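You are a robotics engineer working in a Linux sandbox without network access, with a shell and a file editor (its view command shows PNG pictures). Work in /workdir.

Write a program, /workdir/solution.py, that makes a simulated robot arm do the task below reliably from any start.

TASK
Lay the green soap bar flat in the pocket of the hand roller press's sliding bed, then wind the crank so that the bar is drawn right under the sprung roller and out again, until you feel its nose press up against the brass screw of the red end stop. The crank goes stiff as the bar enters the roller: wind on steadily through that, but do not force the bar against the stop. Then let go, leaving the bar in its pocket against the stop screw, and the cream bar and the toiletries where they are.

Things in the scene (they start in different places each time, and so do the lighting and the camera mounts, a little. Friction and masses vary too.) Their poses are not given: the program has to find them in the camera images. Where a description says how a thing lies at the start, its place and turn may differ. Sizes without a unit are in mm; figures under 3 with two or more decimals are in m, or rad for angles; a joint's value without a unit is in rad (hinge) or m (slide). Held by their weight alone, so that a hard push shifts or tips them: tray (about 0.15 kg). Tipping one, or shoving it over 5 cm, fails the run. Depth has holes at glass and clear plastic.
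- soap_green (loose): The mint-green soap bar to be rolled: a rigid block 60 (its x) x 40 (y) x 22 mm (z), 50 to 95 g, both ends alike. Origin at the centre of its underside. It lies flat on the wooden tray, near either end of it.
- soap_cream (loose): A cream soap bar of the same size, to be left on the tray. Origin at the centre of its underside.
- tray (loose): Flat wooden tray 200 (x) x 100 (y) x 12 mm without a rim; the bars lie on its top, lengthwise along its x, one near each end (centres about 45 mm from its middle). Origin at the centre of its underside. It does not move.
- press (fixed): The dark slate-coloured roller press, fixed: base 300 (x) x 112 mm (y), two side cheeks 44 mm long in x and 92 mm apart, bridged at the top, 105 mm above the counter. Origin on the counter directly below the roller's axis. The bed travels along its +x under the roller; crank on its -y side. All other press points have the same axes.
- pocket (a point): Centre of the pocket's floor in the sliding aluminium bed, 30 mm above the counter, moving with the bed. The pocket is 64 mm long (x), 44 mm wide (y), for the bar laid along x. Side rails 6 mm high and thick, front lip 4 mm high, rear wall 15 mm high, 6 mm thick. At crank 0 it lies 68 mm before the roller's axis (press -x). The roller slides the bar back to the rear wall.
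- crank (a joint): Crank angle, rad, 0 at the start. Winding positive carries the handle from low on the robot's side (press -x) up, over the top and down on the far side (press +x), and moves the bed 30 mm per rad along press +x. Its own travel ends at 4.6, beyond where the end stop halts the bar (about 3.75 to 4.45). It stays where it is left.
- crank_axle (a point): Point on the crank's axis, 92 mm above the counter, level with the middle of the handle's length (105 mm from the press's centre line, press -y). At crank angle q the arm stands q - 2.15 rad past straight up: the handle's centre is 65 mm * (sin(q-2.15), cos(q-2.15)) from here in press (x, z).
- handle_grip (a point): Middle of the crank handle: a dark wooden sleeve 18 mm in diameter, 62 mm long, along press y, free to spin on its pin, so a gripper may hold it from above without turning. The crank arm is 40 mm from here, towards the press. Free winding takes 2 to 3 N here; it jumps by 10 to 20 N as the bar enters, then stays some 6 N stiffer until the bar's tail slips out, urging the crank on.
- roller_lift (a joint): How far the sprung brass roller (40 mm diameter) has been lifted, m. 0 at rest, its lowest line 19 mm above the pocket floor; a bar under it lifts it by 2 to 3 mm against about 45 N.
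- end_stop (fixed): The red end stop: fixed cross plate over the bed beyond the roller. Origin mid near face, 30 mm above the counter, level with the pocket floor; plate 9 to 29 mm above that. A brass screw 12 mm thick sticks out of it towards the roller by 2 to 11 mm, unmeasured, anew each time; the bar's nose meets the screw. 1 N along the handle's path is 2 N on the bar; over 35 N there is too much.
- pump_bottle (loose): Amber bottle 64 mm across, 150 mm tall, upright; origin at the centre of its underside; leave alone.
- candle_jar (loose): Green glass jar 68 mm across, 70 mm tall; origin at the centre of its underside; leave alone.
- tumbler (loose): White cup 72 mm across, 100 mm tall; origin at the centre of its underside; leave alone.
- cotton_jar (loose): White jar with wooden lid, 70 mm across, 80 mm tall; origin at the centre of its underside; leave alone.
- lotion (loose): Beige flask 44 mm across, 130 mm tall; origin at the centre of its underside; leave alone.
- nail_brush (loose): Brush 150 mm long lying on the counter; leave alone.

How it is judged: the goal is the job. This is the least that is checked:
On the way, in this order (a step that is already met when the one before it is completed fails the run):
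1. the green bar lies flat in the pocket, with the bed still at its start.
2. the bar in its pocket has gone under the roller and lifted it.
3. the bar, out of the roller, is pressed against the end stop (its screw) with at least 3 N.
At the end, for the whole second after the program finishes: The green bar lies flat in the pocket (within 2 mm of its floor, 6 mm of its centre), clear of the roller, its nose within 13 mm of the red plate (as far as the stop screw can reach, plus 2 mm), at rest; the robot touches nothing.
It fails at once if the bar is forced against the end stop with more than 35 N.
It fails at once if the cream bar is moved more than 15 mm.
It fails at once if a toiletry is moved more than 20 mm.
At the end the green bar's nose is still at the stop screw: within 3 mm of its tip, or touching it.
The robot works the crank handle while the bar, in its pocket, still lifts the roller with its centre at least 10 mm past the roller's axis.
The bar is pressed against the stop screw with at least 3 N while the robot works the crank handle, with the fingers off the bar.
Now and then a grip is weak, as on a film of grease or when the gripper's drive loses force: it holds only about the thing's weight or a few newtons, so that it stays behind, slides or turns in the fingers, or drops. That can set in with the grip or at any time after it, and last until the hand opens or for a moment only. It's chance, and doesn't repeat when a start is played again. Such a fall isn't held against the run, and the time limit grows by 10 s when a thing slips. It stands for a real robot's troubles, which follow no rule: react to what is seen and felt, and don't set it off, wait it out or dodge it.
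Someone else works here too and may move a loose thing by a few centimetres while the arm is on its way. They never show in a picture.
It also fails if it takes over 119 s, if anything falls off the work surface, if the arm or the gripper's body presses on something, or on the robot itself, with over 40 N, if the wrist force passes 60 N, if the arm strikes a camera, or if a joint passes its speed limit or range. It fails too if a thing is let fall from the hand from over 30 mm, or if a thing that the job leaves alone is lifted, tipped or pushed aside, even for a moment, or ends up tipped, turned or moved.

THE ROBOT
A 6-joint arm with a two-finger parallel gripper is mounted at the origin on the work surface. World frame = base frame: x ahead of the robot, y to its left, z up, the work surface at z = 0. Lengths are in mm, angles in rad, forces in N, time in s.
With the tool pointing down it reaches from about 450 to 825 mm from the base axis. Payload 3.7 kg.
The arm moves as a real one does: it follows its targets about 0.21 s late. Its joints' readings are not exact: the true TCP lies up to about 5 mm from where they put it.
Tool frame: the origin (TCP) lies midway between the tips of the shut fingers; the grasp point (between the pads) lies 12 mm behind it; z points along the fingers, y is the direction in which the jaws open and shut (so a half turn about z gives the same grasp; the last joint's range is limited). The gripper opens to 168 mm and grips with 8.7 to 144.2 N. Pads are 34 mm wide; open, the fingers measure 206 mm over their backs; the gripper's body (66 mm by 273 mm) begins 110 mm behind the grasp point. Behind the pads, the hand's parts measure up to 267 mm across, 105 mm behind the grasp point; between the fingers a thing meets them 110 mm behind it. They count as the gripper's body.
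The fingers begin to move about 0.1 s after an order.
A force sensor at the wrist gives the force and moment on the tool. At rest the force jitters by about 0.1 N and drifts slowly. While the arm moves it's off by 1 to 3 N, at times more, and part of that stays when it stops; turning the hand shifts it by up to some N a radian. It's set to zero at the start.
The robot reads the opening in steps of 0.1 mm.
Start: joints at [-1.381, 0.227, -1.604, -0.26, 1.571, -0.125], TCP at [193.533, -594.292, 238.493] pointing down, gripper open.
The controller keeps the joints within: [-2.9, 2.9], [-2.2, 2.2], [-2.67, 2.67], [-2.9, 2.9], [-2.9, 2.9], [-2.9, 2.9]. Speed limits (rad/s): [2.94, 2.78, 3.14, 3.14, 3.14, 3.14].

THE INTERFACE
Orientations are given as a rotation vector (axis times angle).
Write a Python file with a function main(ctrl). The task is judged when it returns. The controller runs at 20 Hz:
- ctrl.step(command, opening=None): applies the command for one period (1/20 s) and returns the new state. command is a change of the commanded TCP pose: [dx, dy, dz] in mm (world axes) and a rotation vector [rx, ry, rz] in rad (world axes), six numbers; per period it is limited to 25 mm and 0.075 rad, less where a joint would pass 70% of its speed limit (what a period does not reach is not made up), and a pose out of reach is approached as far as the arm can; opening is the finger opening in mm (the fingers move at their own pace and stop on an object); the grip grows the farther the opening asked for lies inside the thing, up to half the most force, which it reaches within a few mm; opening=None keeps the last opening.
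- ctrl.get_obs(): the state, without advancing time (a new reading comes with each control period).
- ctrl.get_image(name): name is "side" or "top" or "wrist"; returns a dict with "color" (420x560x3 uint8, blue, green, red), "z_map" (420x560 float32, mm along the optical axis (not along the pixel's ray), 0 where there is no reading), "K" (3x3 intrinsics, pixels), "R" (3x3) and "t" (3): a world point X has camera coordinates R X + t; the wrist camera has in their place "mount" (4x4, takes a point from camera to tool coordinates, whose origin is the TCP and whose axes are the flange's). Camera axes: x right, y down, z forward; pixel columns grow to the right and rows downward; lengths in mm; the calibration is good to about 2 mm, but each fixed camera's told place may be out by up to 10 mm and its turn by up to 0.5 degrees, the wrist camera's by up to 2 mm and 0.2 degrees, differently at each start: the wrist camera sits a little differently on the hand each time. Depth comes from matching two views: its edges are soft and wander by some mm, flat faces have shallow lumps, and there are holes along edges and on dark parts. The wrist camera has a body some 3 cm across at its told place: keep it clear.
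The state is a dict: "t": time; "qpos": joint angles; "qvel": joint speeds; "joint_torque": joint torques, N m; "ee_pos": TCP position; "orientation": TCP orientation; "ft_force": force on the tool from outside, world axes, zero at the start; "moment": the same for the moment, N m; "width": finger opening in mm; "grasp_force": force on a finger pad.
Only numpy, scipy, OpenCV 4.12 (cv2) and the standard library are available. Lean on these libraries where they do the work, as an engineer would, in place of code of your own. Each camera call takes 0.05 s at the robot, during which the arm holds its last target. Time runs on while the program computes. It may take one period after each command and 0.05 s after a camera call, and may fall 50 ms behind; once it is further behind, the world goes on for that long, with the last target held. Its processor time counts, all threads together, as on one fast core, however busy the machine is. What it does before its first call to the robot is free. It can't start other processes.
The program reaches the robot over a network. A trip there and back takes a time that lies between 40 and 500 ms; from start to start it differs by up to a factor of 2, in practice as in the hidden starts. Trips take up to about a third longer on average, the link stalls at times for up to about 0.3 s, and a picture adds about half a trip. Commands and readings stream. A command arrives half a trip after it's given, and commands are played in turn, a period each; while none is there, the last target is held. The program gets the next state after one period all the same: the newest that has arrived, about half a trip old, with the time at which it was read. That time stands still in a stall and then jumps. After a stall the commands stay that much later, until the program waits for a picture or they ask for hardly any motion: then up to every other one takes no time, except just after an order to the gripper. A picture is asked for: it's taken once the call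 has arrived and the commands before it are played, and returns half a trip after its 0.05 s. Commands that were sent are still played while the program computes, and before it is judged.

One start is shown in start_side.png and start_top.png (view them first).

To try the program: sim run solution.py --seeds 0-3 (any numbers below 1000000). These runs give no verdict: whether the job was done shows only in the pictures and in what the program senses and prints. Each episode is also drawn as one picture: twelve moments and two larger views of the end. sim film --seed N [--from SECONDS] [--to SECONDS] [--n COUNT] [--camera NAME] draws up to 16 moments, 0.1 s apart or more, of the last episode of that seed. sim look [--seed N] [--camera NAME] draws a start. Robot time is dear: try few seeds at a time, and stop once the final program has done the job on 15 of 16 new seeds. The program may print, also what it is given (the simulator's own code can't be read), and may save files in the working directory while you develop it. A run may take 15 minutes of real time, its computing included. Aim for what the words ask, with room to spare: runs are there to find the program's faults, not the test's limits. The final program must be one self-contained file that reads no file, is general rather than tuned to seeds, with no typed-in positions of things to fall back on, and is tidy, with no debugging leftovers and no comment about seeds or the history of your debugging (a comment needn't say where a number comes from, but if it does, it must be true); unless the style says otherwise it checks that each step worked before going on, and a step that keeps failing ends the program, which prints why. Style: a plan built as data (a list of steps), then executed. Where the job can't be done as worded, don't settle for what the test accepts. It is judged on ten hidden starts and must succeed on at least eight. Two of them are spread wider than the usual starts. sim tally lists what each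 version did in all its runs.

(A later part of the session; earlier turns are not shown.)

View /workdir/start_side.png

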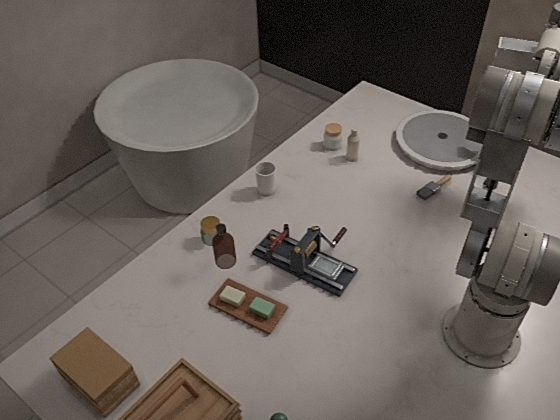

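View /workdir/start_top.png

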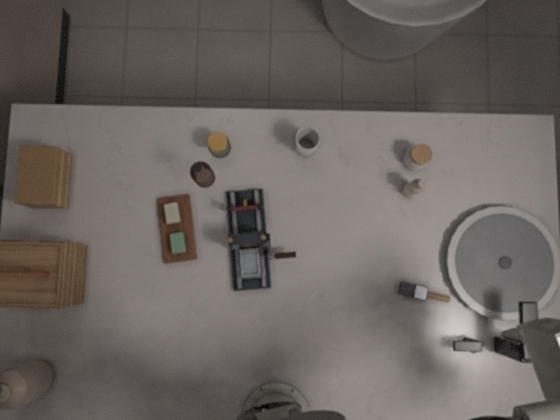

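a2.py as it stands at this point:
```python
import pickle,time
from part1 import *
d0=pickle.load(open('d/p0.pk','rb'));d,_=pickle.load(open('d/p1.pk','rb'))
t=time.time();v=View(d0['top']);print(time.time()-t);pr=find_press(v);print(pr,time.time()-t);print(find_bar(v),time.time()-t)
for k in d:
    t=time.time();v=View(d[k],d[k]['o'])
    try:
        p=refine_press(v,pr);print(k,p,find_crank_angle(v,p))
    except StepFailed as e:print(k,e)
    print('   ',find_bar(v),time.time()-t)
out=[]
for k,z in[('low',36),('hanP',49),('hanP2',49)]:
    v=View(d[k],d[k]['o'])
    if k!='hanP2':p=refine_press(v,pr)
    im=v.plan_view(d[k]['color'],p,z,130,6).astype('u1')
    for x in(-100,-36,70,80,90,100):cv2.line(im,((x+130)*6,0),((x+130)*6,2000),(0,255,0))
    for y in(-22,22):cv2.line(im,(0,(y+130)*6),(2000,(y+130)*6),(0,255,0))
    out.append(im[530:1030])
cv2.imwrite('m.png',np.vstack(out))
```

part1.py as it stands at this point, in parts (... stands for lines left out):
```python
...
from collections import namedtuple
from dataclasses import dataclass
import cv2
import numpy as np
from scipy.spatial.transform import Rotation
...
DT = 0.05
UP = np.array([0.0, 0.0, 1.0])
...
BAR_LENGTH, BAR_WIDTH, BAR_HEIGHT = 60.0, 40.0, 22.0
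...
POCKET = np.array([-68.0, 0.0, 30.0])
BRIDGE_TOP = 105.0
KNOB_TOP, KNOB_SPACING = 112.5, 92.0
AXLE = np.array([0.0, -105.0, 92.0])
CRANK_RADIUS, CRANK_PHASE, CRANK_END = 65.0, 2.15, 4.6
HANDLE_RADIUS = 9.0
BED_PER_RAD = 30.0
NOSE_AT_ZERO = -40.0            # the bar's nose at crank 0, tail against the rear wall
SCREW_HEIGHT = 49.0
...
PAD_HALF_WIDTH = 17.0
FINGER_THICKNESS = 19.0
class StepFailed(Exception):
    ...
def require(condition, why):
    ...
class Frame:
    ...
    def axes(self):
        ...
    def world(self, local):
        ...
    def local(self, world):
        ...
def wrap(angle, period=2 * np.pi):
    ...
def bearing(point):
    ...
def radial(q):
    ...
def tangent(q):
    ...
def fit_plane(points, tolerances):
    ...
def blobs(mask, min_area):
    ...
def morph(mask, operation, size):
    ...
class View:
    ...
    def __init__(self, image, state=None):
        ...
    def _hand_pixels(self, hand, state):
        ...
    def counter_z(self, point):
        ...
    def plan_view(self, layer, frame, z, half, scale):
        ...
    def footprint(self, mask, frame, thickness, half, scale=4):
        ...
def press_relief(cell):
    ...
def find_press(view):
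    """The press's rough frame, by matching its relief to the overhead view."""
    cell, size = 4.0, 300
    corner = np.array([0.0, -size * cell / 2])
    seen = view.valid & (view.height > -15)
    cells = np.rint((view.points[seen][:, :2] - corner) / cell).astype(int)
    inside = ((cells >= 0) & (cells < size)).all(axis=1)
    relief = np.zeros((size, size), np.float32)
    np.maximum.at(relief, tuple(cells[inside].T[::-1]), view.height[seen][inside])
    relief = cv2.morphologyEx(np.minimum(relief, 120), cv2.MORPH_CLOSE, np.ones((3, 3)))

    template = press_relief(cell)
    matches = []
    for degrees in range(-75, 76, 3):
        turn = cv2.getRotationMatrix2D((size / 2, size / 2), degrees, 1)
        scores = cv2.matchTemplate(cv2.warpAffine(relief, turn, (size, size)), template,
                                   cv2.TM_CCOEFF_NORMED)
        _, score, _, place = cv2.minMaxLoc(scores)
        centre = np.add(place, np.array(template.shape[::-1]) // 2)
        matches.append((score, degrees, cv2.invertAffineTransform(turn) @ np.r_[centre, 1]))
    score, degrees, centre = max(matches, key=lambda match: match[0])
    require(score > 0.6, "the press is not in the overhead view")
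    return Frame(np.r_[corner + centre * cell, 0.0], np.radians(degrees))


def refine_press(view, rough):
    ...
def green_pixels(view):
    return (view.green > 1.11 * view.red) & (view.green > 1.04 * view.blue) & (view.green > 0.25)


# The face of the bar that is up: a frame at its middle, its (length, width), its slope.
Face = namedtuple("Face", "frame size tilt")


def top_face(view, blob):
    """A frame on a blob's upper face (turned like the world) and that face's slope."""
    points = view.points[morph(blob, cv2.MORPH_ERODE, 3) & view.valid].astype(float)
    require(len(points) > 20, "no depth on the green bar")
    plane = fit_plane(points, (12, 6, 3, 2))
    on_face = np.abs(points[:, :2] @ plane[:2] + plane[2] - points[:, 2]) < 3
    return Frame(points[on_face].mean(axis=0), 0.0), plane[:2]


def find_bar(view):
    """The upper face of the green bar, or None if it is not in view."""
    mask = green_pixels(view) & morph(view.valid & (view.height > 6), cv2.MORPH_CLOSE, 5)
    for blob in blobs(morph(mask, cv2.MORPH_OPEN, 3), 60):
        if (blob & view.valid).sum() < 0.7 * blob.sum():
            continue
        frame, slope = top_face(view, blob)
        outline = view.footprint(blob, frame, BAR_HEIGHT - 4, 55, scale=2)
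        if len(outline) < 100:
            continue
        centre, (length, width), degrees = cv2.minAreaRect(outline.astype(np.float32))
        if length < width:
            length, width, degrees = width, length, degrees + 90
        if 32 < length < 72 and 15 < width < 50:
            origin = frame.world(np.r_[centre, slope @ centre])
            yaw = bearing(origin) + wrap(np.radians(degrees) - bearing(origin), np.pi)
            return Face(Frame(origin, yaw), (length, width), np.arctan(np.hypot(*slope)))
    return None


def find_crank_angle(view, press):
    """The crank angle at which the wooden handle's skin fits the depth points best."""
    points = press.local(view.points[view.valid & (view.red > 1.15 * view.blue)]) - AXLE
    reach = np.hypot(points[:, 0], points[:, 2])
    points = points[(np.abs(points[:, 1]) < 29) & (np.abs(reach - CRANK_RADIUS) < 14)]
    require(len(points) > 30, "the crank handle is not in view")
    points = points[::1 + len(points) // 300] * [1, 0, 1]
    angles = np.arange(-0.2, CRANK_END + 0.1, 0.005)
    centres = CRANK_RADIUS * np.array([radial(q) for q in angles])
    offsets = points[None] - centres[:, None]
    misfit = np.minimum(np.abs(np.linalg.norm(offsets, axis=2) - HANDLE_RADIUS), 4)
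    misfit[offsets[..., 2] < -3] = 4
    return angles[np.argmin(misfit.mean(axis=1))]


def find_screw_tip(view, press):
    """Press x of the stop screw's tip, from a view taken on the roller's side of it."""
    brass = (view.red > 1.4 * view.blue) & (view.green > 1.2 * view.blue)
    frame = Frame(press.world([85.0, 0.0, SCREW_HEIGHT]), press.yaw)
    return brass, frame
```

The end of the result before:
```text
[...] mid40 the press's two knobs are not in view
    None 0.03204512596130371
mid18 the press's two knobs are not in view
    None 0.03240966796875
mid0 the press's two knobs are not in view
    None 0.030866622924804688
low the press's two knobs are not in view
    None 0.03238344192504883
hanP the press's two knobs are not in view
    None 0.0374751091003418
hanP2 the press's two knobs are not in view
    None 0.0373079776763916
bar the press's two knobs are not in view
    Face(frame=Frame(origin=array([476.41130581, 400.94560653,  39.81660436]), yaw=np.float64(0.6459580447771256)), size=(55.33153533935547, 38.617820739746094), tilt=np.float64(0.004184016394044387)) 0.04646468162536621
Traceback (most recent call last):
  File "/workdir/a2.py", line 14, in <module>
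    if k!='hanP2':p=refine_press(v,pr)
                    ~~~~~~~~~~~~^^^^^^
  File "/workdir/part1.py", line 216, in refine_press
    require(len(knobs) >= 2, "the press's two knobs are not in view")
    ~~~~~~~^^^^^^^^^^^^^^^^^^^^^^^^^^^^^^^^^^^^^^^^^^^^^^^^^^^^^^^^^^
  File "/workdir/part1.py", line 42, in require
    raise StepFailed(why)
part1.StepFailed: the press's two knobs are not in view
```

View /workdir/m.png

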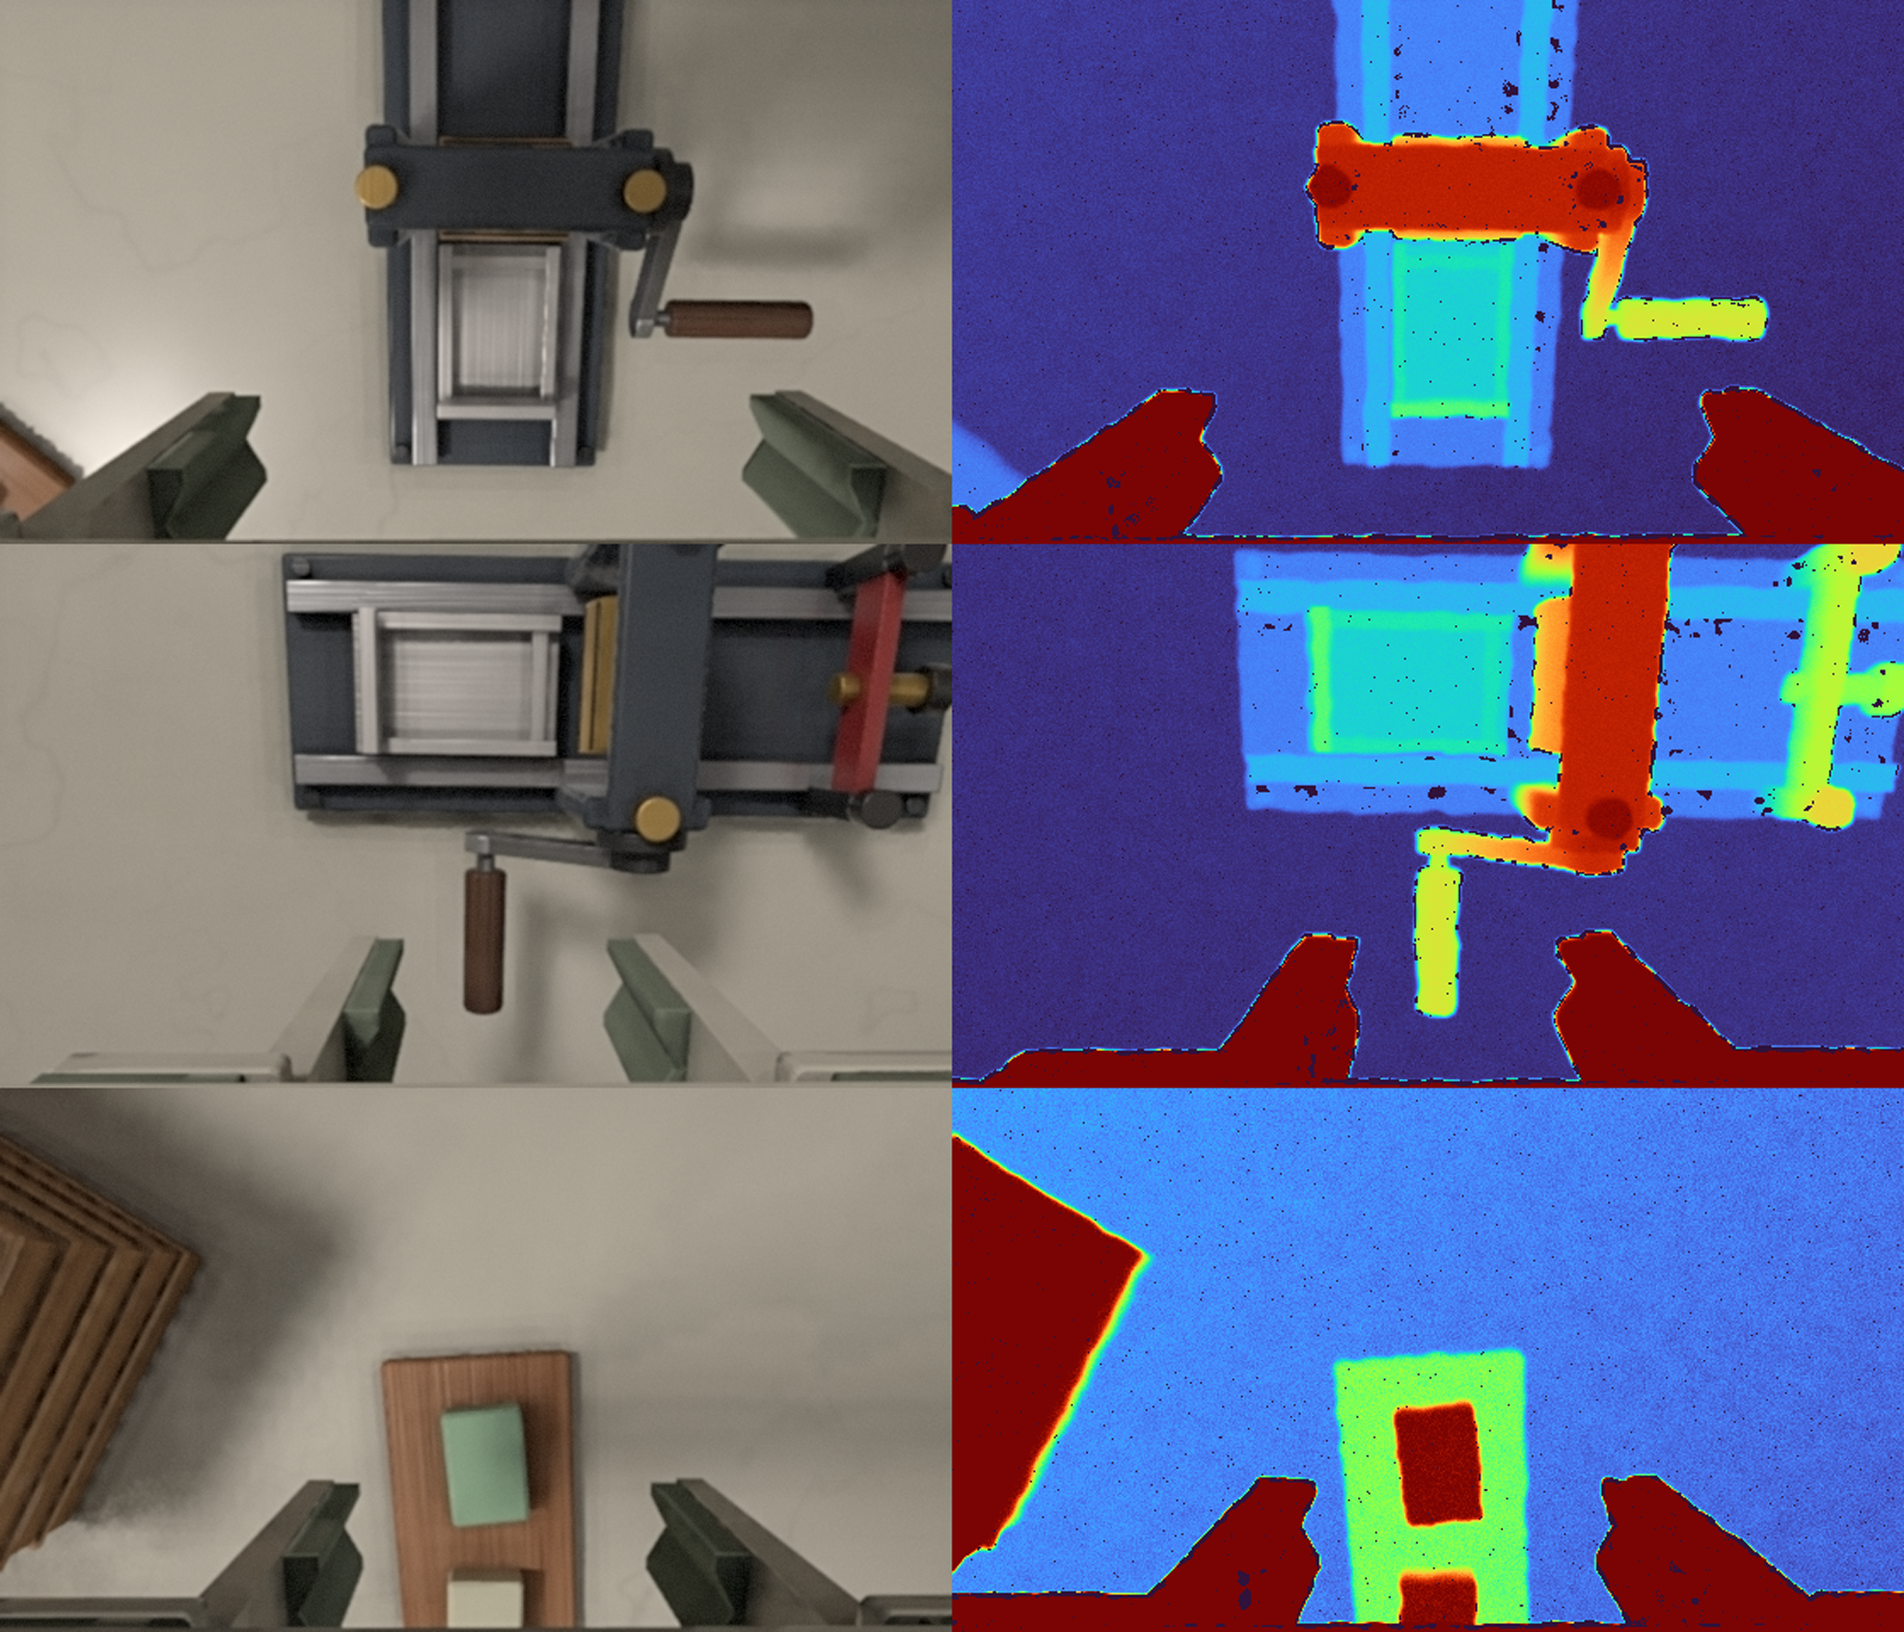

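```bash
cd /workdir; python3 - <<'E'
s=open('part1.py').read()
s=s.replace('''        scores = cv2.matchTemplate(cv2.warpAffine(relief, turn, (size, size)), template,
                                   cv2.TM_CCOEFF_NORMED)
        _, score, _, place = cv2.minMaxLoc(scores)
''','''        misfits = cv2.matchTemplate(cv2.warpAffine(relief, turn, (size, size)), template,
                                    cv2.TM_SQDIFF)
        misfit, _, place, _ = cv2.minMaxLoc(misfits)
''').replace("matches.append((score,","matches.append((misfit,").replace("score, degrees, centre = max(","misfit, degrees, centre = min(").replace("require(score > 0.6,","require(misfit < 0.5 * np.sum(template ** 2),")
open('part1.py','w').write(s)
E
cat >> a2.py <<'E'
v=View(d['bar'],d['bar']['o']);c=d['bar']['color'].copy();c2=c.copy();c2[green_pixels(v)]//=2
cv2.imwrite('m2.png',cv2.resize(np.hstack([c[160:320,170:420],c2[160:320,170:420]]),None,fx=4,fy=4,interpolation=0))
for r in range(180,194):print(r,c[r,285],round(v.green[r,285]/v.red[r,285],2),round(v.green[r,285]/v.blue[r,285],2),v.height[r,285].round(1))
E
python3 a2.py
```

View /workdir/m.png

View /workdir/m2.png

```text
0.018378734588623047
Frame(origin=array([506.43339502,  22.91921537,   0.        ]), yaw=np.float64(-0.15707963267948966)) 0.14006781578063965
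Face(frame=Frame(origin=array([483.99866446, 404.53301898,  33.87550856]), yaw=np.float64(0.6578886069865173)), size=(51.18174362182617, 34.870487213134766), tilt=np.float64(0.06105212556894058)) 0.14699673652648926
hi Frame(origin=array([495.92458015,  20.52067839,   5.48397827]), yaw=np.float64(-0.2046594001441826)) -0.01999999999999985
    None 0.04845881462097168
mid Frame(origin=array([496.17219432,  19.64025942,   4.953125  ]), yaw=np.float64(-0.2031466951784182)) -0.01999999999999985
    None 0.05169820785522461
mid70 Frame(origin=array([496.2453507 ,  19.62658327,   5.0345993 ]), yaw=np.float64(-0.20487674789009924)) -0.014999999999999847
    None 0.04665851593017578
mid40 Frame(origin=array([496.26828509,  19.65035309,   5.03977203]), yaw=np.float64(-0.20376773347824195)) -0.014999999999999847
    None 0.04654574394226074
mid18 Frame(origin=array([496.22949666,  19.64654301,   4.97990417]), yaw=np.float64(-0.20428001021953612)) -0.01999999999999985
    None 0.05027437210083008
mid0 Frame(origin=array([496.23747777,  19.62078647,   5.01777649]), yaw=np.float64(-0.20527132687312188)) -0.014999999999999847
    None 0.05127763748168945
low Frame(origin=array([496.17286164,  19.62249737,   4.52510071]), yaw=np.float64(-0.2040059398454852)) -0.014999999999999847
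    None 0.04804182052612305
hanP Frame(origin=array([498.64587947,  20.28682627,   5.65905762]), yaw=np.float64(-0.20221510062031722)) -0.009999999999999842
    None 0.05915713310241699
hanP2 the press's two knobs are not in view
    None 0.0426788330078125
bar the press's two knobs are not in view
    Face(frame=Frame(origin=array([476.41130581, 400.94560653,  39.81660436]), yaw=np.float64(0.6459580447771256)), size=(55.33153533935547, 38.617820739746094), tilt=np.float64(0.004184016394044387)) 0.04201388359069824
180 [ 54  74 107] 0.72 1.23 12.3
181 [ 52  73 104] 0.73 1.26 11.7
182 [ 51  71 100] 0.74 1.25 12.9
183 [ 55  74 102] 0.76 1.21 12.0
184 [50 70 93] 0.79 1.26 12.7
185 [48 67 85] 0.82 1.26 15.1
186 [49 68 80] 0.89 1.25 19.0
187 [49 69 74] 0.97 1.27 24.5
188 [58 78 76] 1.07 1.21 28.6
189 [69 90 83] 1.13 1.18 32.5
190 [ 90 113 100] 1.17 1.13 32.1
191 [101 124 108] 1.19 1.11 34.3
192 [108 132 113] 1.21 1.1 33.6
193 [113 138 118] 1.22 1.1 34.3
```

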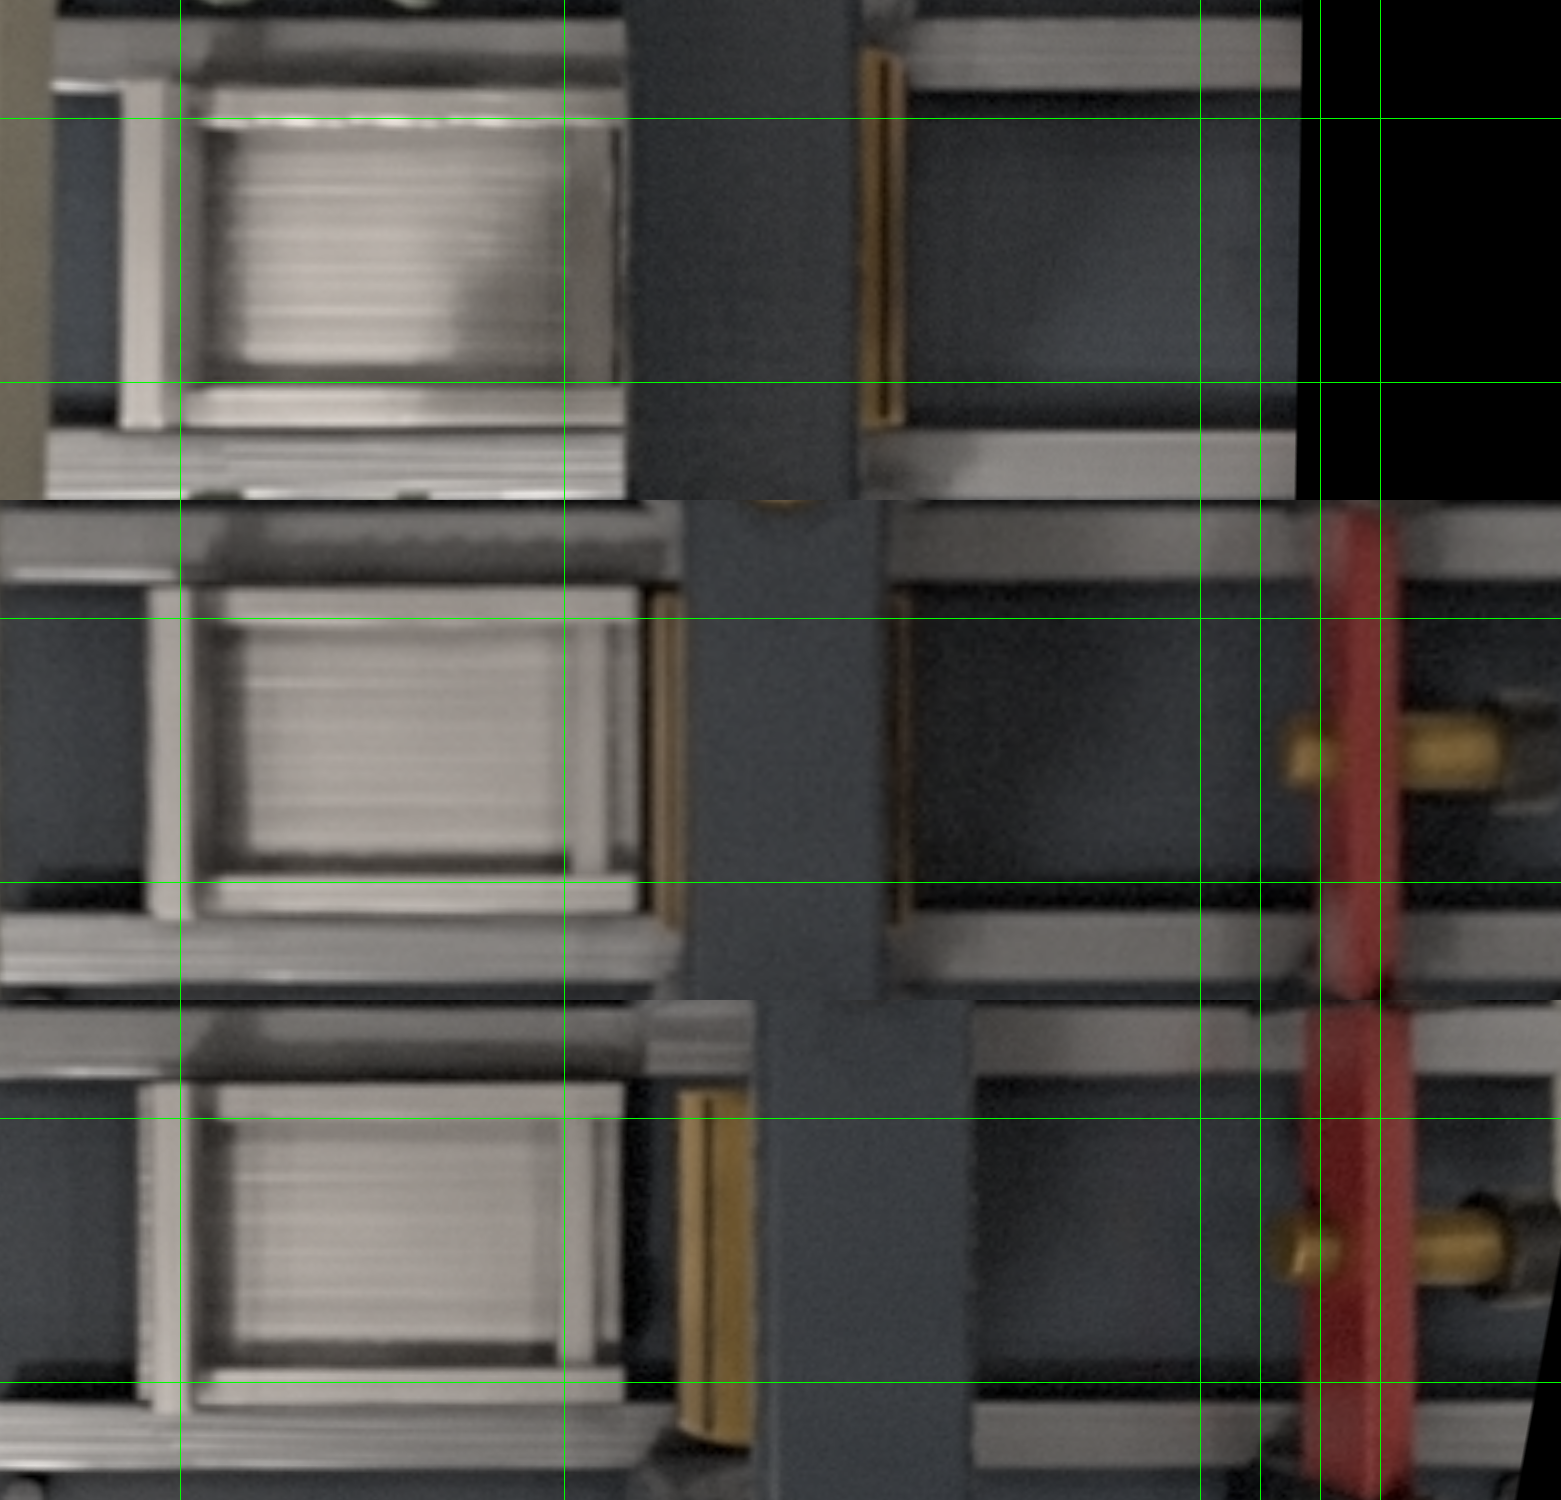

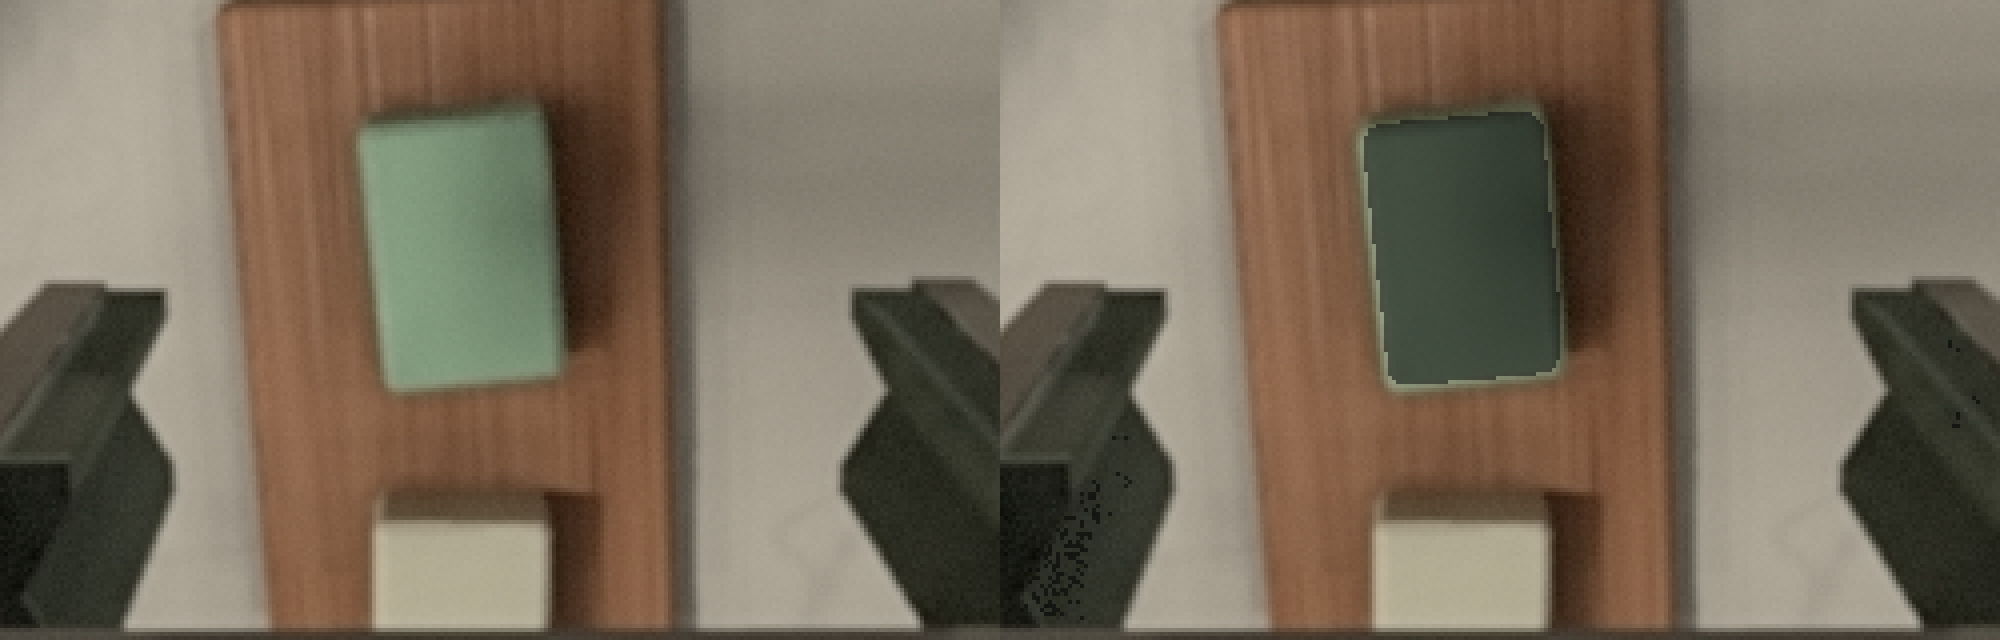

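```bash
cd /workdir; python3 - <<'E'
s=open('part1.py').read()
s=s[:s.index("def top_face")]+'''def top_face(view, blob):
    """A frame on a blob's upper face (turned like the world), its slope and its pixels."""
    points = view.points[morph(blob, cv2.MORPH_ERODE, 3) & view.valid].astype(float)
    require(len(points) > 20, "no depth on the green bar")
    plane = fit_plane(points, (12, 6, 3, 2))
    sunk = view.points[..., :2] @ plane[:2] + plane[2] - view.points[..., 2]
    face = blob & ~(view.valid & (np.abs(sunk) > 7))
    centre = view.points[face & view.valid][:, :2].mean(axis=0)
    return Frame(np.r_[centre, centre @ plane[:2] + plane[2]], 0.0), plane[:2], face


def find_bar(view):
    """The upper face of the green bar, or None if it is not in view."""
    mask = green_pixels(view) & morph(view.valid & (view.height > 6), cv2.MORPH_CLOSE, 5)
    for blob in blobs(morph(mask, cv2.MORPH_OPEN, 3), 60):
        if (blob & view.valid).sum() < 0.7 * blob.sum():
            continue
        frame, slope, face = top_face(view, blob)
        outline = view.footprint(face, frame, 0, 55, scale=2)
        if len(outline) < 100:
            continue
        centre, (length, width), degrees = cv2.minAreaRect(outline.astype(np.float32))
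        if length < width:
            length, width, degrees = width, length, degrees + 90
        if 32 < length < 72 and 15 < width < 50:
            origin = frame.world(np.r_[centre, slope @ centre])
            yaw = bearing(origin) + wrap(np.radians(degrees) - bearing(origin), np.pi)
            return Face(Frame(origin, yaw), (length, width), np.arctan(np.hypot(*slope)))
    return None


def find_held_bar(view, hand):
    """The middle of the held bar's top in the hand's frame, and the bar's tilt."""
    x, y, z = cv2.split(hand.local(view.points).astype(np.float32))
    between = view.valid & (np.abs(x) < 50) & (np.abs(y) < 24) & (np.abs(z - 5) < 30)
    found = blobs(green_pixels(view) & morph(between, cv2.MORPH_CLOSE, 5), 1500)
    require(found, "the bar is not in the hand")
    frame, slope, face = top_face(view, found[0])
    top = Frame(hand.world(hand.local(frame.origin) * UP), hand.yaw)
    outline = view.footprint(green_pixels(view) & morph(face, cv2.MORPH_DILATE, 9), top, 0, 50)
    nose = np.percentile(outline[np.abs(outline[:, 1]) < 12, 0], 99.8)
    front = outline[np.abs(outline[:, 0] - nose + 6) < 2, 1]
    return np.array([nose - BAR_LENGTH / 2, front.mean(), top.origin[2] - hand.origin[2]]), np.arctan(np.hypot(*slope))


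'''+s[s.index("def find_crank_angle"):s.index("def find_screw_tip")]+'''def find_screw_tip(view, press):
    """Press x of the stop screw's tip, from a view taken on the roller's side of it."""
    warm = (view.red > 1.35 * view.blue) & (view.red > 0.15)
    frame = Frame(press.world([85.0, 0.0, SCREW_HEIGHT]), press.yaw)
    x, y = view.footprint(morph(warm, cv2.MORPH_OPEN, 3), frame, 0, 25).T
    require(np.sum(np.abs(y) < 3) > 50, "the stop screw is not in view")
    return 85.0 + x[np.abs(y) < 3].min()


'''
open('part1.py','w').write(s)
E
cat > part2.py <<'E'
# ---------------------------------------------------------------- the arm

class Arm:
    """Moves the downward-pointing hand and keeps track of its commanded pose."""

    def __init__(self, ctrl):
        self.ctrl = ctrl
        for _ in range(10):
            self.state = ctrl.step(np.zeros(6))
        self.target = np.array(self.state["ee_pos"], float)
        turn = Rotation.from_rotvec(self.state["orientation"])
        self.yaw = bearing(turn.apply([1, 0, 0]))
        level = Rotation.from_euler("xz", [np.pi, self.yaw]) * turn.inv()
        self.state = ctrl.step(np.r_[np.zeros(3), level.as_rotvec()])
        self.force_zero = np.zeros(3)

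    @property
    def hand(self):
        """The upright frame at the TCP, as the joints report it."""
        return Frame(np.array(self.state["ee_pos"], float), self.yaw)

    @property
    def force(self):
        return self.state["ft_force"] - self.force_zero

    def step(self, target=None, yaw=None, opening=None):
        target = self.target if target is None else np.array(target, float)
        yaw = self.yaw if yaw is None else yaw
        self.state = self.ctrl.step(np.r_[target - self.target, 0, 0, yaw - self.yaw], opening)
        self.target, self.yaw = target, yaw

    def wait(self, seconds, until=lambda: False):
        for _ in range(round(seconds / DT)):
            self.step()
            if until():
                return True
        return False

    def move(self, goal, yaw=None, speed=330.0, around_base=False):
        """Send a smooth move, in a straight line or on an arc around the base."""
        start, start_yaw = self.target, self.yaw
        turn = 0.0 if yaw is None else yaw - start_yaw
        distance = np.linalg.norm(goal - start)
        seconds = max(np.pi / 2 * max(distance / speed, abs(turn) / 1.2), np.sqrt(distance / 220), DT)
        count = int(np.ceil(seconds / DT))
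        for share in (1 - np.cos(np.pi * np.arange(1, count + 1) / count)) / 2:
            point = start + share * (goal - start)
            if around_base:
                reach = np.interp(share, [0, 1], [np.hypot(*start[:2]), np.hypot(*goal[:2])])
                angle = np.interp(share, [0, 1], [bearing(start), bearing(goal)])
                point[:2] = reach * np.cos(angle), reach * np.sin(angle)
            self.step(point, start_yaw + share * turn)

    def settle(self):
        """Wait until the hand is at rest on its target."""
        def arrived():
            return (np.linalg.norm(self.state["ee_pos"] - self.target) < 1.0
                    and np.abs(self.state["qvel"]).max() < 0.012)
        if not self.wait(2.0, arrived):
            self.target = self.hand.origin
            raise StepFailed("the hand did not reach its target")

    def zero_force(self):
        self.force_zero = np.array(self.state["ft_force"])

    def lower(self, depth, speed, limit):
        """Go down by depth; if the hand meets something, back up to there and say False."""
        self.zero_force()
        goal = self.target - depth * UP
        for _ in range(round((depth / speed + 2.0) / DT)):
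            self.step(self.target - min(speed * DT, self.target[2] - goal[2]) * UP)
            if self.force[2] > limit:
                self.step(self.target + np.clip(self.hand.origin[2] - self.target[2], 0, 20) * UP)
                return False
            if self.hand.origin[2] < goal[2] + 0.4:
                return True
        return False

    def open(self, opening):
        self.step(opening=opening)
        self.wait(2.0, lambda: abs(self.state["width"] - opening) < 1.5)

    def grip(self, width):
        """Shut the fingers on a thing of the given width; says whether it is between them."""
        self.step(opening=width - 12)
        self.wait(2.0, lambda: self.state["width"] < width + 2)
        self.wait(0.3)
        return self.holds(width)

    def holds(self, width):
        return abs(self.state["width"] - width) < 3

    def look(self):
        self.settle()
        image = self.ctrl.get_image("wrist")
        self.step()
        return View(image, self.state)


# ---------------------------------------------------------------- the steps

class Job:
    """What the steps share: the arm and what has been measured so far."""

    def __init__(self, ctrl):
        self.arm = Arm(ctrl)


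def survey(job):
    view = View(job.arm.ctrl.get_image("top"))
    job.press = find_press(view)
    job.bar = find_bar(view)
    require(job.bar, "the green bar is not in the overhead view")


def measure_press(job):
    arm = job.arm
    arm.step(opening=90)
    arm.move(job.press.world([-60, 0, 240]), job.press.yaw, around_base=True)
    job.press = refine_press(arm.look(), job.press)


def pick_bar(job):
    arm = job.arm
    arm.move(job.bar.frame.origin + 150 * UP, job.bar.frame.yaw)
    bar = find_bar(arm.look())
    arm.move(bar.frame.origin + 15 * UP, bar.frame.yaw)
    bar = find_bar(arm.look())
    print(bar)
    arm.move(bar.frame.origin + 3 * UP, bar.frame.yaw)
    arm.settle()
    require(arm.lower(15, 25, 6), "a finger met something")
    require(arm.grip(BAR_WIDTH), "missed")


def carry(job):
    arm, press = job.arm, job.press
    here = press.local(arm.target)
    arm.move(press.world([*here[:2], 70]))
    arm.move(press.world([-74, min(here[1], 140), 70]), press.yaw)
    arm.move(press.world([-68, 0, 62]))


def lay(job):
    arm = job.arm
    view = arm.look()
    press = job.press = refine_press(view, job.press)
    held, tilt = find_held_bar(view, arm.hand)
    print(held, tilt, arm.state["width"], arm.state["grasp_force"])
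    goal = press.world(POCKET + BAR_HEIGHT * UP - held)
    arm.move(goal + 17 * UP, press.yaw)
    arm.settle()
    print(arm.lower(16.5, 10, 5), arm.force)
    arm.open(56)
    arm.move(arm.target + 60 * UP)
    view = arm.look()
    bar = find_bar(view)
    print(press.local(bar.frame.origin), bar.frame.yaw - press.yaw, bar)


def take_handle(job):
    arm, press = job.arm, job.press
    arm.move(arm.target + 80 * UP)
    arm.move(press.world([0, -105, 200]), press.yaw + np.pi / 2)
    view = arm.look()
    press = job.press = refine_press(view, press)
    q = find_crank_angle(view, press)
    job.tip = find_screw_tip(view, press)
    print(q, job.tip, find_bar(view))
    grip = press.world(AXLE + CRANK_RADIUS * radial(0) - 15 * UP)
    arm.move(grip + 40 * UP)
    arm.settle()
    require(arm.lower(40, 50, 8), "met")
    arm.zero_force()
    print(arm.grip(18), arm.force, arm.state["width"], arm.state["grasp_force"])
    centre = arm.target - press.axes @ radial(0) * CRANK_RADIUS
    arm.look()
    p0 = arm.target
    for d in (.5, 0, -.5, 0):
        arm.move(p0 + d * press.axes @ radial(0)); arm.wait(1)
        print(d, arm.force @ press.axes, arm.hand.origin - p0)
    q = 0; off = np.zeros(3)
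    qs = (job.tip + 40) / 30
    job.t0 = arm.state["t"]
    job.centre = centre
    while q < qs + .1:
        f = arm.force @ press.axes
        q += DT * (0.3 if q < qs - .2 else .02)
        off += 0.03 * DT * (f - tangent(q) * (f @ tangent(q)))
        arm.step(centre + press.axes @ (CRANK_RADIUS * radial(q) + off))
        if np.linalg.norm(f) > 38 or q > qs - .1 and -f @ tangent(q) > 8: break
    arm.wait(1.5)
    print(q, qs, off, arm.force @ press.axes @ tangent(q))
    arm.ctrl.get_image("wrist")
    arm.open(50)
    arm.move(arm.target + 60 * UP)
    arm.look()


def main(ctrl):
    job = Job(ctrl)
    ctrl.job = job
    for f in (survey, measure_press, pick_bar, carry, lay, take_handle):
        f(job); print(f.__name__, job.arm.state["t"])
E
cat > hook.py <<'E'

_main=main
def main(ctrl):
    import pickle,traceback
    class C:
        def __init__(s):s.log=[];s.ims=[]
        def step(s,c,opening=None):
            o=ctrl.step(c,opening);s.log.append((np.array(c),opening,o))
            if s.ims and 'o' not in s.ims[-1]:s.ims[-1]['o']=o
            return o
        def get_obs(s):return ctrl.get_obs()
        def get_image(s,n):
            im=dict(ctrl.get_image(n));im['name']=n;s.ims.append(im);return im
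    c=C();np.set_printoptions(precision=2,suppress=True)
    try:_main(c)
    except Exception:traceback.print_exc(file=__import__('sys').stdout)
    import os
    n=int(abs(c.ims[0]['t'][0]*1e4+c.ims[0]['t'][1]*1e3))%100000
    j={k:(v.origin,v.yaw) if isinstance(v,Frame) else v for k,v in vars(c.job).items() if isinstance(v,(Frame,float,np.ndarray))}
    pickle.dump((c.log,c.ims,j),open(f'/workdir/d/r{n}.pk','wb'));print('saved',n)
E
cat part1.py part2.py hook.py > dev.py; sim run dev.py --seeds 0
```

```text
seed 0: ran (16.34 s, 0.09 s of it while the program computed)
  peaks (forces smoothed over 0.04 s; joint_speed as a share of its limit): {'wrist_N': 2.16, 'joint_speed': 0.21}
  printed:
    survey 0.4083
    measure_press 5.3917
    Face(frame=Frame(origin=array([478.47, 402.08,  39.38]), yaw=np.float64(0.6610431878767433)), size=(58.850589752197266, 38.809814453125), tilt=np.float64(0.00409177341026873))
    Traceback (most recent call last):
      File "/workdir/dev.py", line 520, in main
        try:_main(c)
            ~~~~~^^^
      File "/workdir/dev.py", line 505, in main
        f(job); print(f.__name__, job.arm.state["t"])
        ~^^^^^
      File "/workdir/dev.py", line 433, in pick_bar
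        require(arm.lower(15, 25, 6), "a finger met something")
        ~~~~~~~^^^^^^^^^^^^^^^^^^^^^^^^^^^^^^^^^^^^^^^^^^^^^^^^
      File "/workdir/dev.py", line 42, in require
        raise StepFailed(why)
    program.StepFailed: a finger met something
    saved 36470
seed 0 drawn, picture: /workdir/pics/film_3_0.png
1 run
```

```bash
cd /workdir; cat > lg.py <<'E'
import pickle,numpy as np,sys
np.set_printoptions(precision=2,suppress=True,linewidth=200)
log,ims,j=pickle.load(open(f'd/r{sys.argv[1]}.pk','rb'))
p=log[9][2]['ee_pos'].copy();a,b,st=map(float,sys.argv[2:5])
for i,(c,op,o) in enumerate(log):
    if i>9:p+=c[:3]
    if a<=o['t']<=b and i%st==0:print(round(o['t'],2),p,o['ee_pos']-p,o['ft_force'],o['width'],round(o['grasp_force'],1),np.abs(o['qvel']).max().round(3))
E
python3 lg.py 36470 0 .6 1;python3 lg.py 36470 4 17 4
```

```text
0.0 [ 193.5  -594.1   237.99] [-0.    0.01 -0.01] [0. 0. 0.] 168.046 0.0 0.003
0.0 [ 193.5  -594.1   237.99] [-0.    0.01 -0.01] [0. 0. 0.] 168.046 0.0 0.003
0.0 [ 193.5  -594.1   237.99] [-0.    0.01 -0.01] [0. 0. 0.] 168.046 0.0 0.003
0.04 [ 193.5  -594.1   237.99] [-0.    0.01 -0.01] [ 0.12 -0.07  0.03] 168.046 0.0 0.003
0.09 [ 193.5  -594.1   237.99] [-0.    0.01 -0.01] [-0.06 -0.03  0.06] 168.046 0.0 0.003
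0.17 [ 193.5  -594.1   237.99] [ 0.    0.   -0.01] [0.02 0.04 0.02] 168.046 0.0 0.003
0.23 [ 193.5  -594.1   237.99] [ 0.  0. -0.] [ 0.1  -0.02 -0.08] 168.046 0.0 0.003
0.27 [ 193.5  -594.1   237.99] [-0.  0. -0.] [-0.01 -0.06 -0.05] 168.046 0.0 0.004
0.32 [ 193.5  -594.1   237.99] [ 0.  0. -0.] [-0.03 -0.08  0.01] 168.046 0.0 0.003
0.36 [ 193.5  -594.1   237.99] [0. 0. 0.] [ 0.   -0.19  0.  ] 168.046 0.0 0.004
0.41 [ 193.5  -594.1   237.99] [-0. -0.  0.] [-0.12 -0.09  0.  ] 168.046 0.0 0.002
4.07 [449.18  26.87 239.98] [ 19.55 -68.82   1.22] [-0.93 -0.32  1.23] 89.936 0.0 0.397
4.21 [447.17  32.31 240.  ] [ 15.95 -48.53   1.29] [-0.3  -0.08  0.49] 89.936 0.0 0.332
4.43 [447.17  32.31 240.  ] [  7.31 -19.36   1.09] [-1.89  0.36 -0.09] 89.936 0.0 0.202
4.66 [447.17  32.31 240.  ] [ 1.82 -4.52  0.65] [-1.23 -0.23 -0.21] 89.936 0.0 0.078
4.87 [447.17  32.31 240.  ] [ 0.38 -1.1   0.44] [-1.23 -0.48 -0.02] 89.936 0.0 0.008
5.51 [447.45  35.12 239.57] [-0.23 -3.04  0.92] [-1.31 -0.53  0.  ] 89.936 0.0 0.004
5.72 [449.62  57.17 236.2 ] [ -2.41 -25.06   4.3 ] [-1.27 -0.56 -0.  ] 89.936 0.0 0.004
5.89 [453.69  98.6  229.87] [ -6.54 -65.78  10.62] [-1.23 -1.44  0.19] 89.936 0.0 0.032
6.1 [459.18 154.42 221.35] [ -10.74 -109.7    17.53] [-0.99 -1.3   0.8 ] 89.936 0.0 0.244
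6.27 [465.42 217.9  211.65] [ -14.87 -148.19   22.45] [-2.72 -2.26  0.11] 89.936 0.0 0.418
6.53 [471.67 281.38 201.96] [ -14.61 -150.53   23.27] [-2.51 -2.81  0.02] 89.936 0.0 0.583
6.71 [477.16 337.2  193.43] [ -14.69 -151.53   23.5 ] [ 0.17 -1.21  1.42] 89.936 0.0 0.606
6.92 [481.23 378.63 187.1 ] [ -12.44 -124.37   19.05] [-2.87 -0.46  1.43] 89.936 0.0 0.59
7.12 [483.4  400.68 183.73] [ -9.92 -90.9   13.16] [-2.07  0.14  0.68] 89.936 0.0 0.535
7.28 [483.68 403.5  183.3 ] [ -7.3  -56.59   7.01] [-1.84 -0.78 -1.23] 89.936 0.0 0.401
7.53 [483.68 403.5  183.3 ] [ -3.37 -16.38   1.09] [-1.37  0.31 -0.41] 89.936 0.0 0.261
7.72 [483.68 403.5  183.3 ] [-1.   -3.19 -0.11] [-1.4  -0.39 -0.47] 89.936 0.0 0.073
7.92 [483.68 403.5  183.3 ] [ 0.47 -1.18  1.44] [-1.37 -1.11  0.38] 89.936 0.0 0.014
8.07 [483.68 403.5  183.3 ] [ 0.41 -0.77  1.13] [-1.36 -1.13 -0.06] 89.936 0.0 0.005
8.75 [483.68 403.5  183.3 ] [ 0.04 -0.2   0.51] [-1.48 -1.42 -0.01] 89.936 0.0 0.003
8.93 [482.78 403.26 164.52] [ 0.94  0.04 19.29] [-1.49 -1.45  0.15] 89.936 0.0 0.002
9.18 [480.62 402.7  119.19] [ 3.17  0.66 64.49] [-1.7  -1.62  0.12] 89.936 0.0 0.037
9.38 [478.46 402.14  73.85] [  5.87   1.73 102.25] [-1.42 -1.59  2.32] 89.936 0.0 0.317
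9.57 [477.57 401.91  55.07] [ 5.51  1.75 89.89] [-0.66 -1.5   0.72] 89.936 0.0 0.623
9.78 [477.57 401.91  55.07] [ 2.43  0.61 41.09] [-1.52 -1.1  -0.75] 89.936 0.0 0.612
9.98 [477.57 401.91  55.07] [-0.85 -0.95  6.99] [-2.61 -0.81 -2.61] 89.936 0.0 0.257
10.16 [477.57 401.91  55.07] [-0.08 -0.31  1.73] [-1.51 -0.86 -0.52] 89.936 0.0 0.061
10.38 [477.57 401.91  55.07] [0.67 0.22 2.18] [-1.54 -1.45  0.01] 89.936 0.0 0.007
10.57 [477.57 401.91  55.07] [ 0.25 -0.05  1.08] [-1.56 -1.51 -0.06] 89.936 0.0 0.008
11.23 [477.65 401.92  53.86] [-0.05 -0.2   1.73] [-1.42 -1.25  0.01] 89.936 0.0 0.003
11.44 [478.47 402.08  42.38] [-0.87 -0.36 13.2 ] [-1.48 -1.39 -0.03] 89.936 0.0 0.006
11.62 [478.47 402.08  42.38] [-0.7  -0.25 13.11] [-1.75 -1.56  0.67] 89.936 0.0 0.04
11.84 [478.47 402.08  42.38] [-0.47 -0.1   4.51] [-1.67 -1.78 -0.31] 89.936 0.0 0.122
12.03 [478.47 402.08  42.38] [-0.83 -0.33 -0.08] [-1.51 -1.7  -0.51] 89.936 0.0 0.023
12.23 [478.47 402.08  39.88] [-0.33 -0.01  2.85] [-1.42 -1.26 -0.  ] 89.936 0.0 0.003
12.44 [478.47 402.08  34.88] [-0.17 -0.09  7.91] [-1.61 -1.15  0.04] 89.936 0.0 0.004
12.62 [478.47 402.08  29.88] [ 0.41  0.1  13.17] [-1.45 -1.26  0.4 ] 89.936 0.0 0.038
12.76 [478.47 402.08  27.38] [ 0.64  0.22 13.58] [-1.62 -1.26  0.51] 89.936 0.0 0.059
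13.04 [478.47 402.08  27.38] [-0.02 -0.23  5.52] [-1.23 -1.55  0.28] 89.936 0.0 0.069
13.22 [478.47 402.08  27.38] [-0.16 -0.32  1.42] [-1.63 -1.55 -0.32] 89.936 0.0 0.035
13.42 [478.47 402.08  27.38] [ 0.04 -0.19  0.71] [-1.54 -1.27  0.15] 89.936 0.0 0.006
13.64 [478.47 402.08  27.38] [ 0.17 -0.1   0.82] [-1.62 -1.42 -0.07] 89.936 0.0 0.002
13.84 [478.47 402.08  27.38] [ 0.1  -0.15  0.6 ] [-1.61 -1.41 -0.04] 89.936 0.0 0.003
14.04 [478.47 402.08  27.38] [ 0.01 -0.21  0.49] [-1.64 -1.2   0.03] 89.936 0.0 0.003
14.23 [478.47 402.08  27.38] [-0.   -0.22  0.47] [-1.58 -1.34  0.12] 89.936 0.0 0.001
14.39 [478.47 402.08  27.38] [-0.   -0.22  0.47] [-1.64 -1.26  0.02] 89.936 0.0 0.004
14.64 [478.47 402.08  27.38] [-0.   -0.22  0.46] [-1.62 -1.38 -0.05] 89.936 0.0 0.003
```

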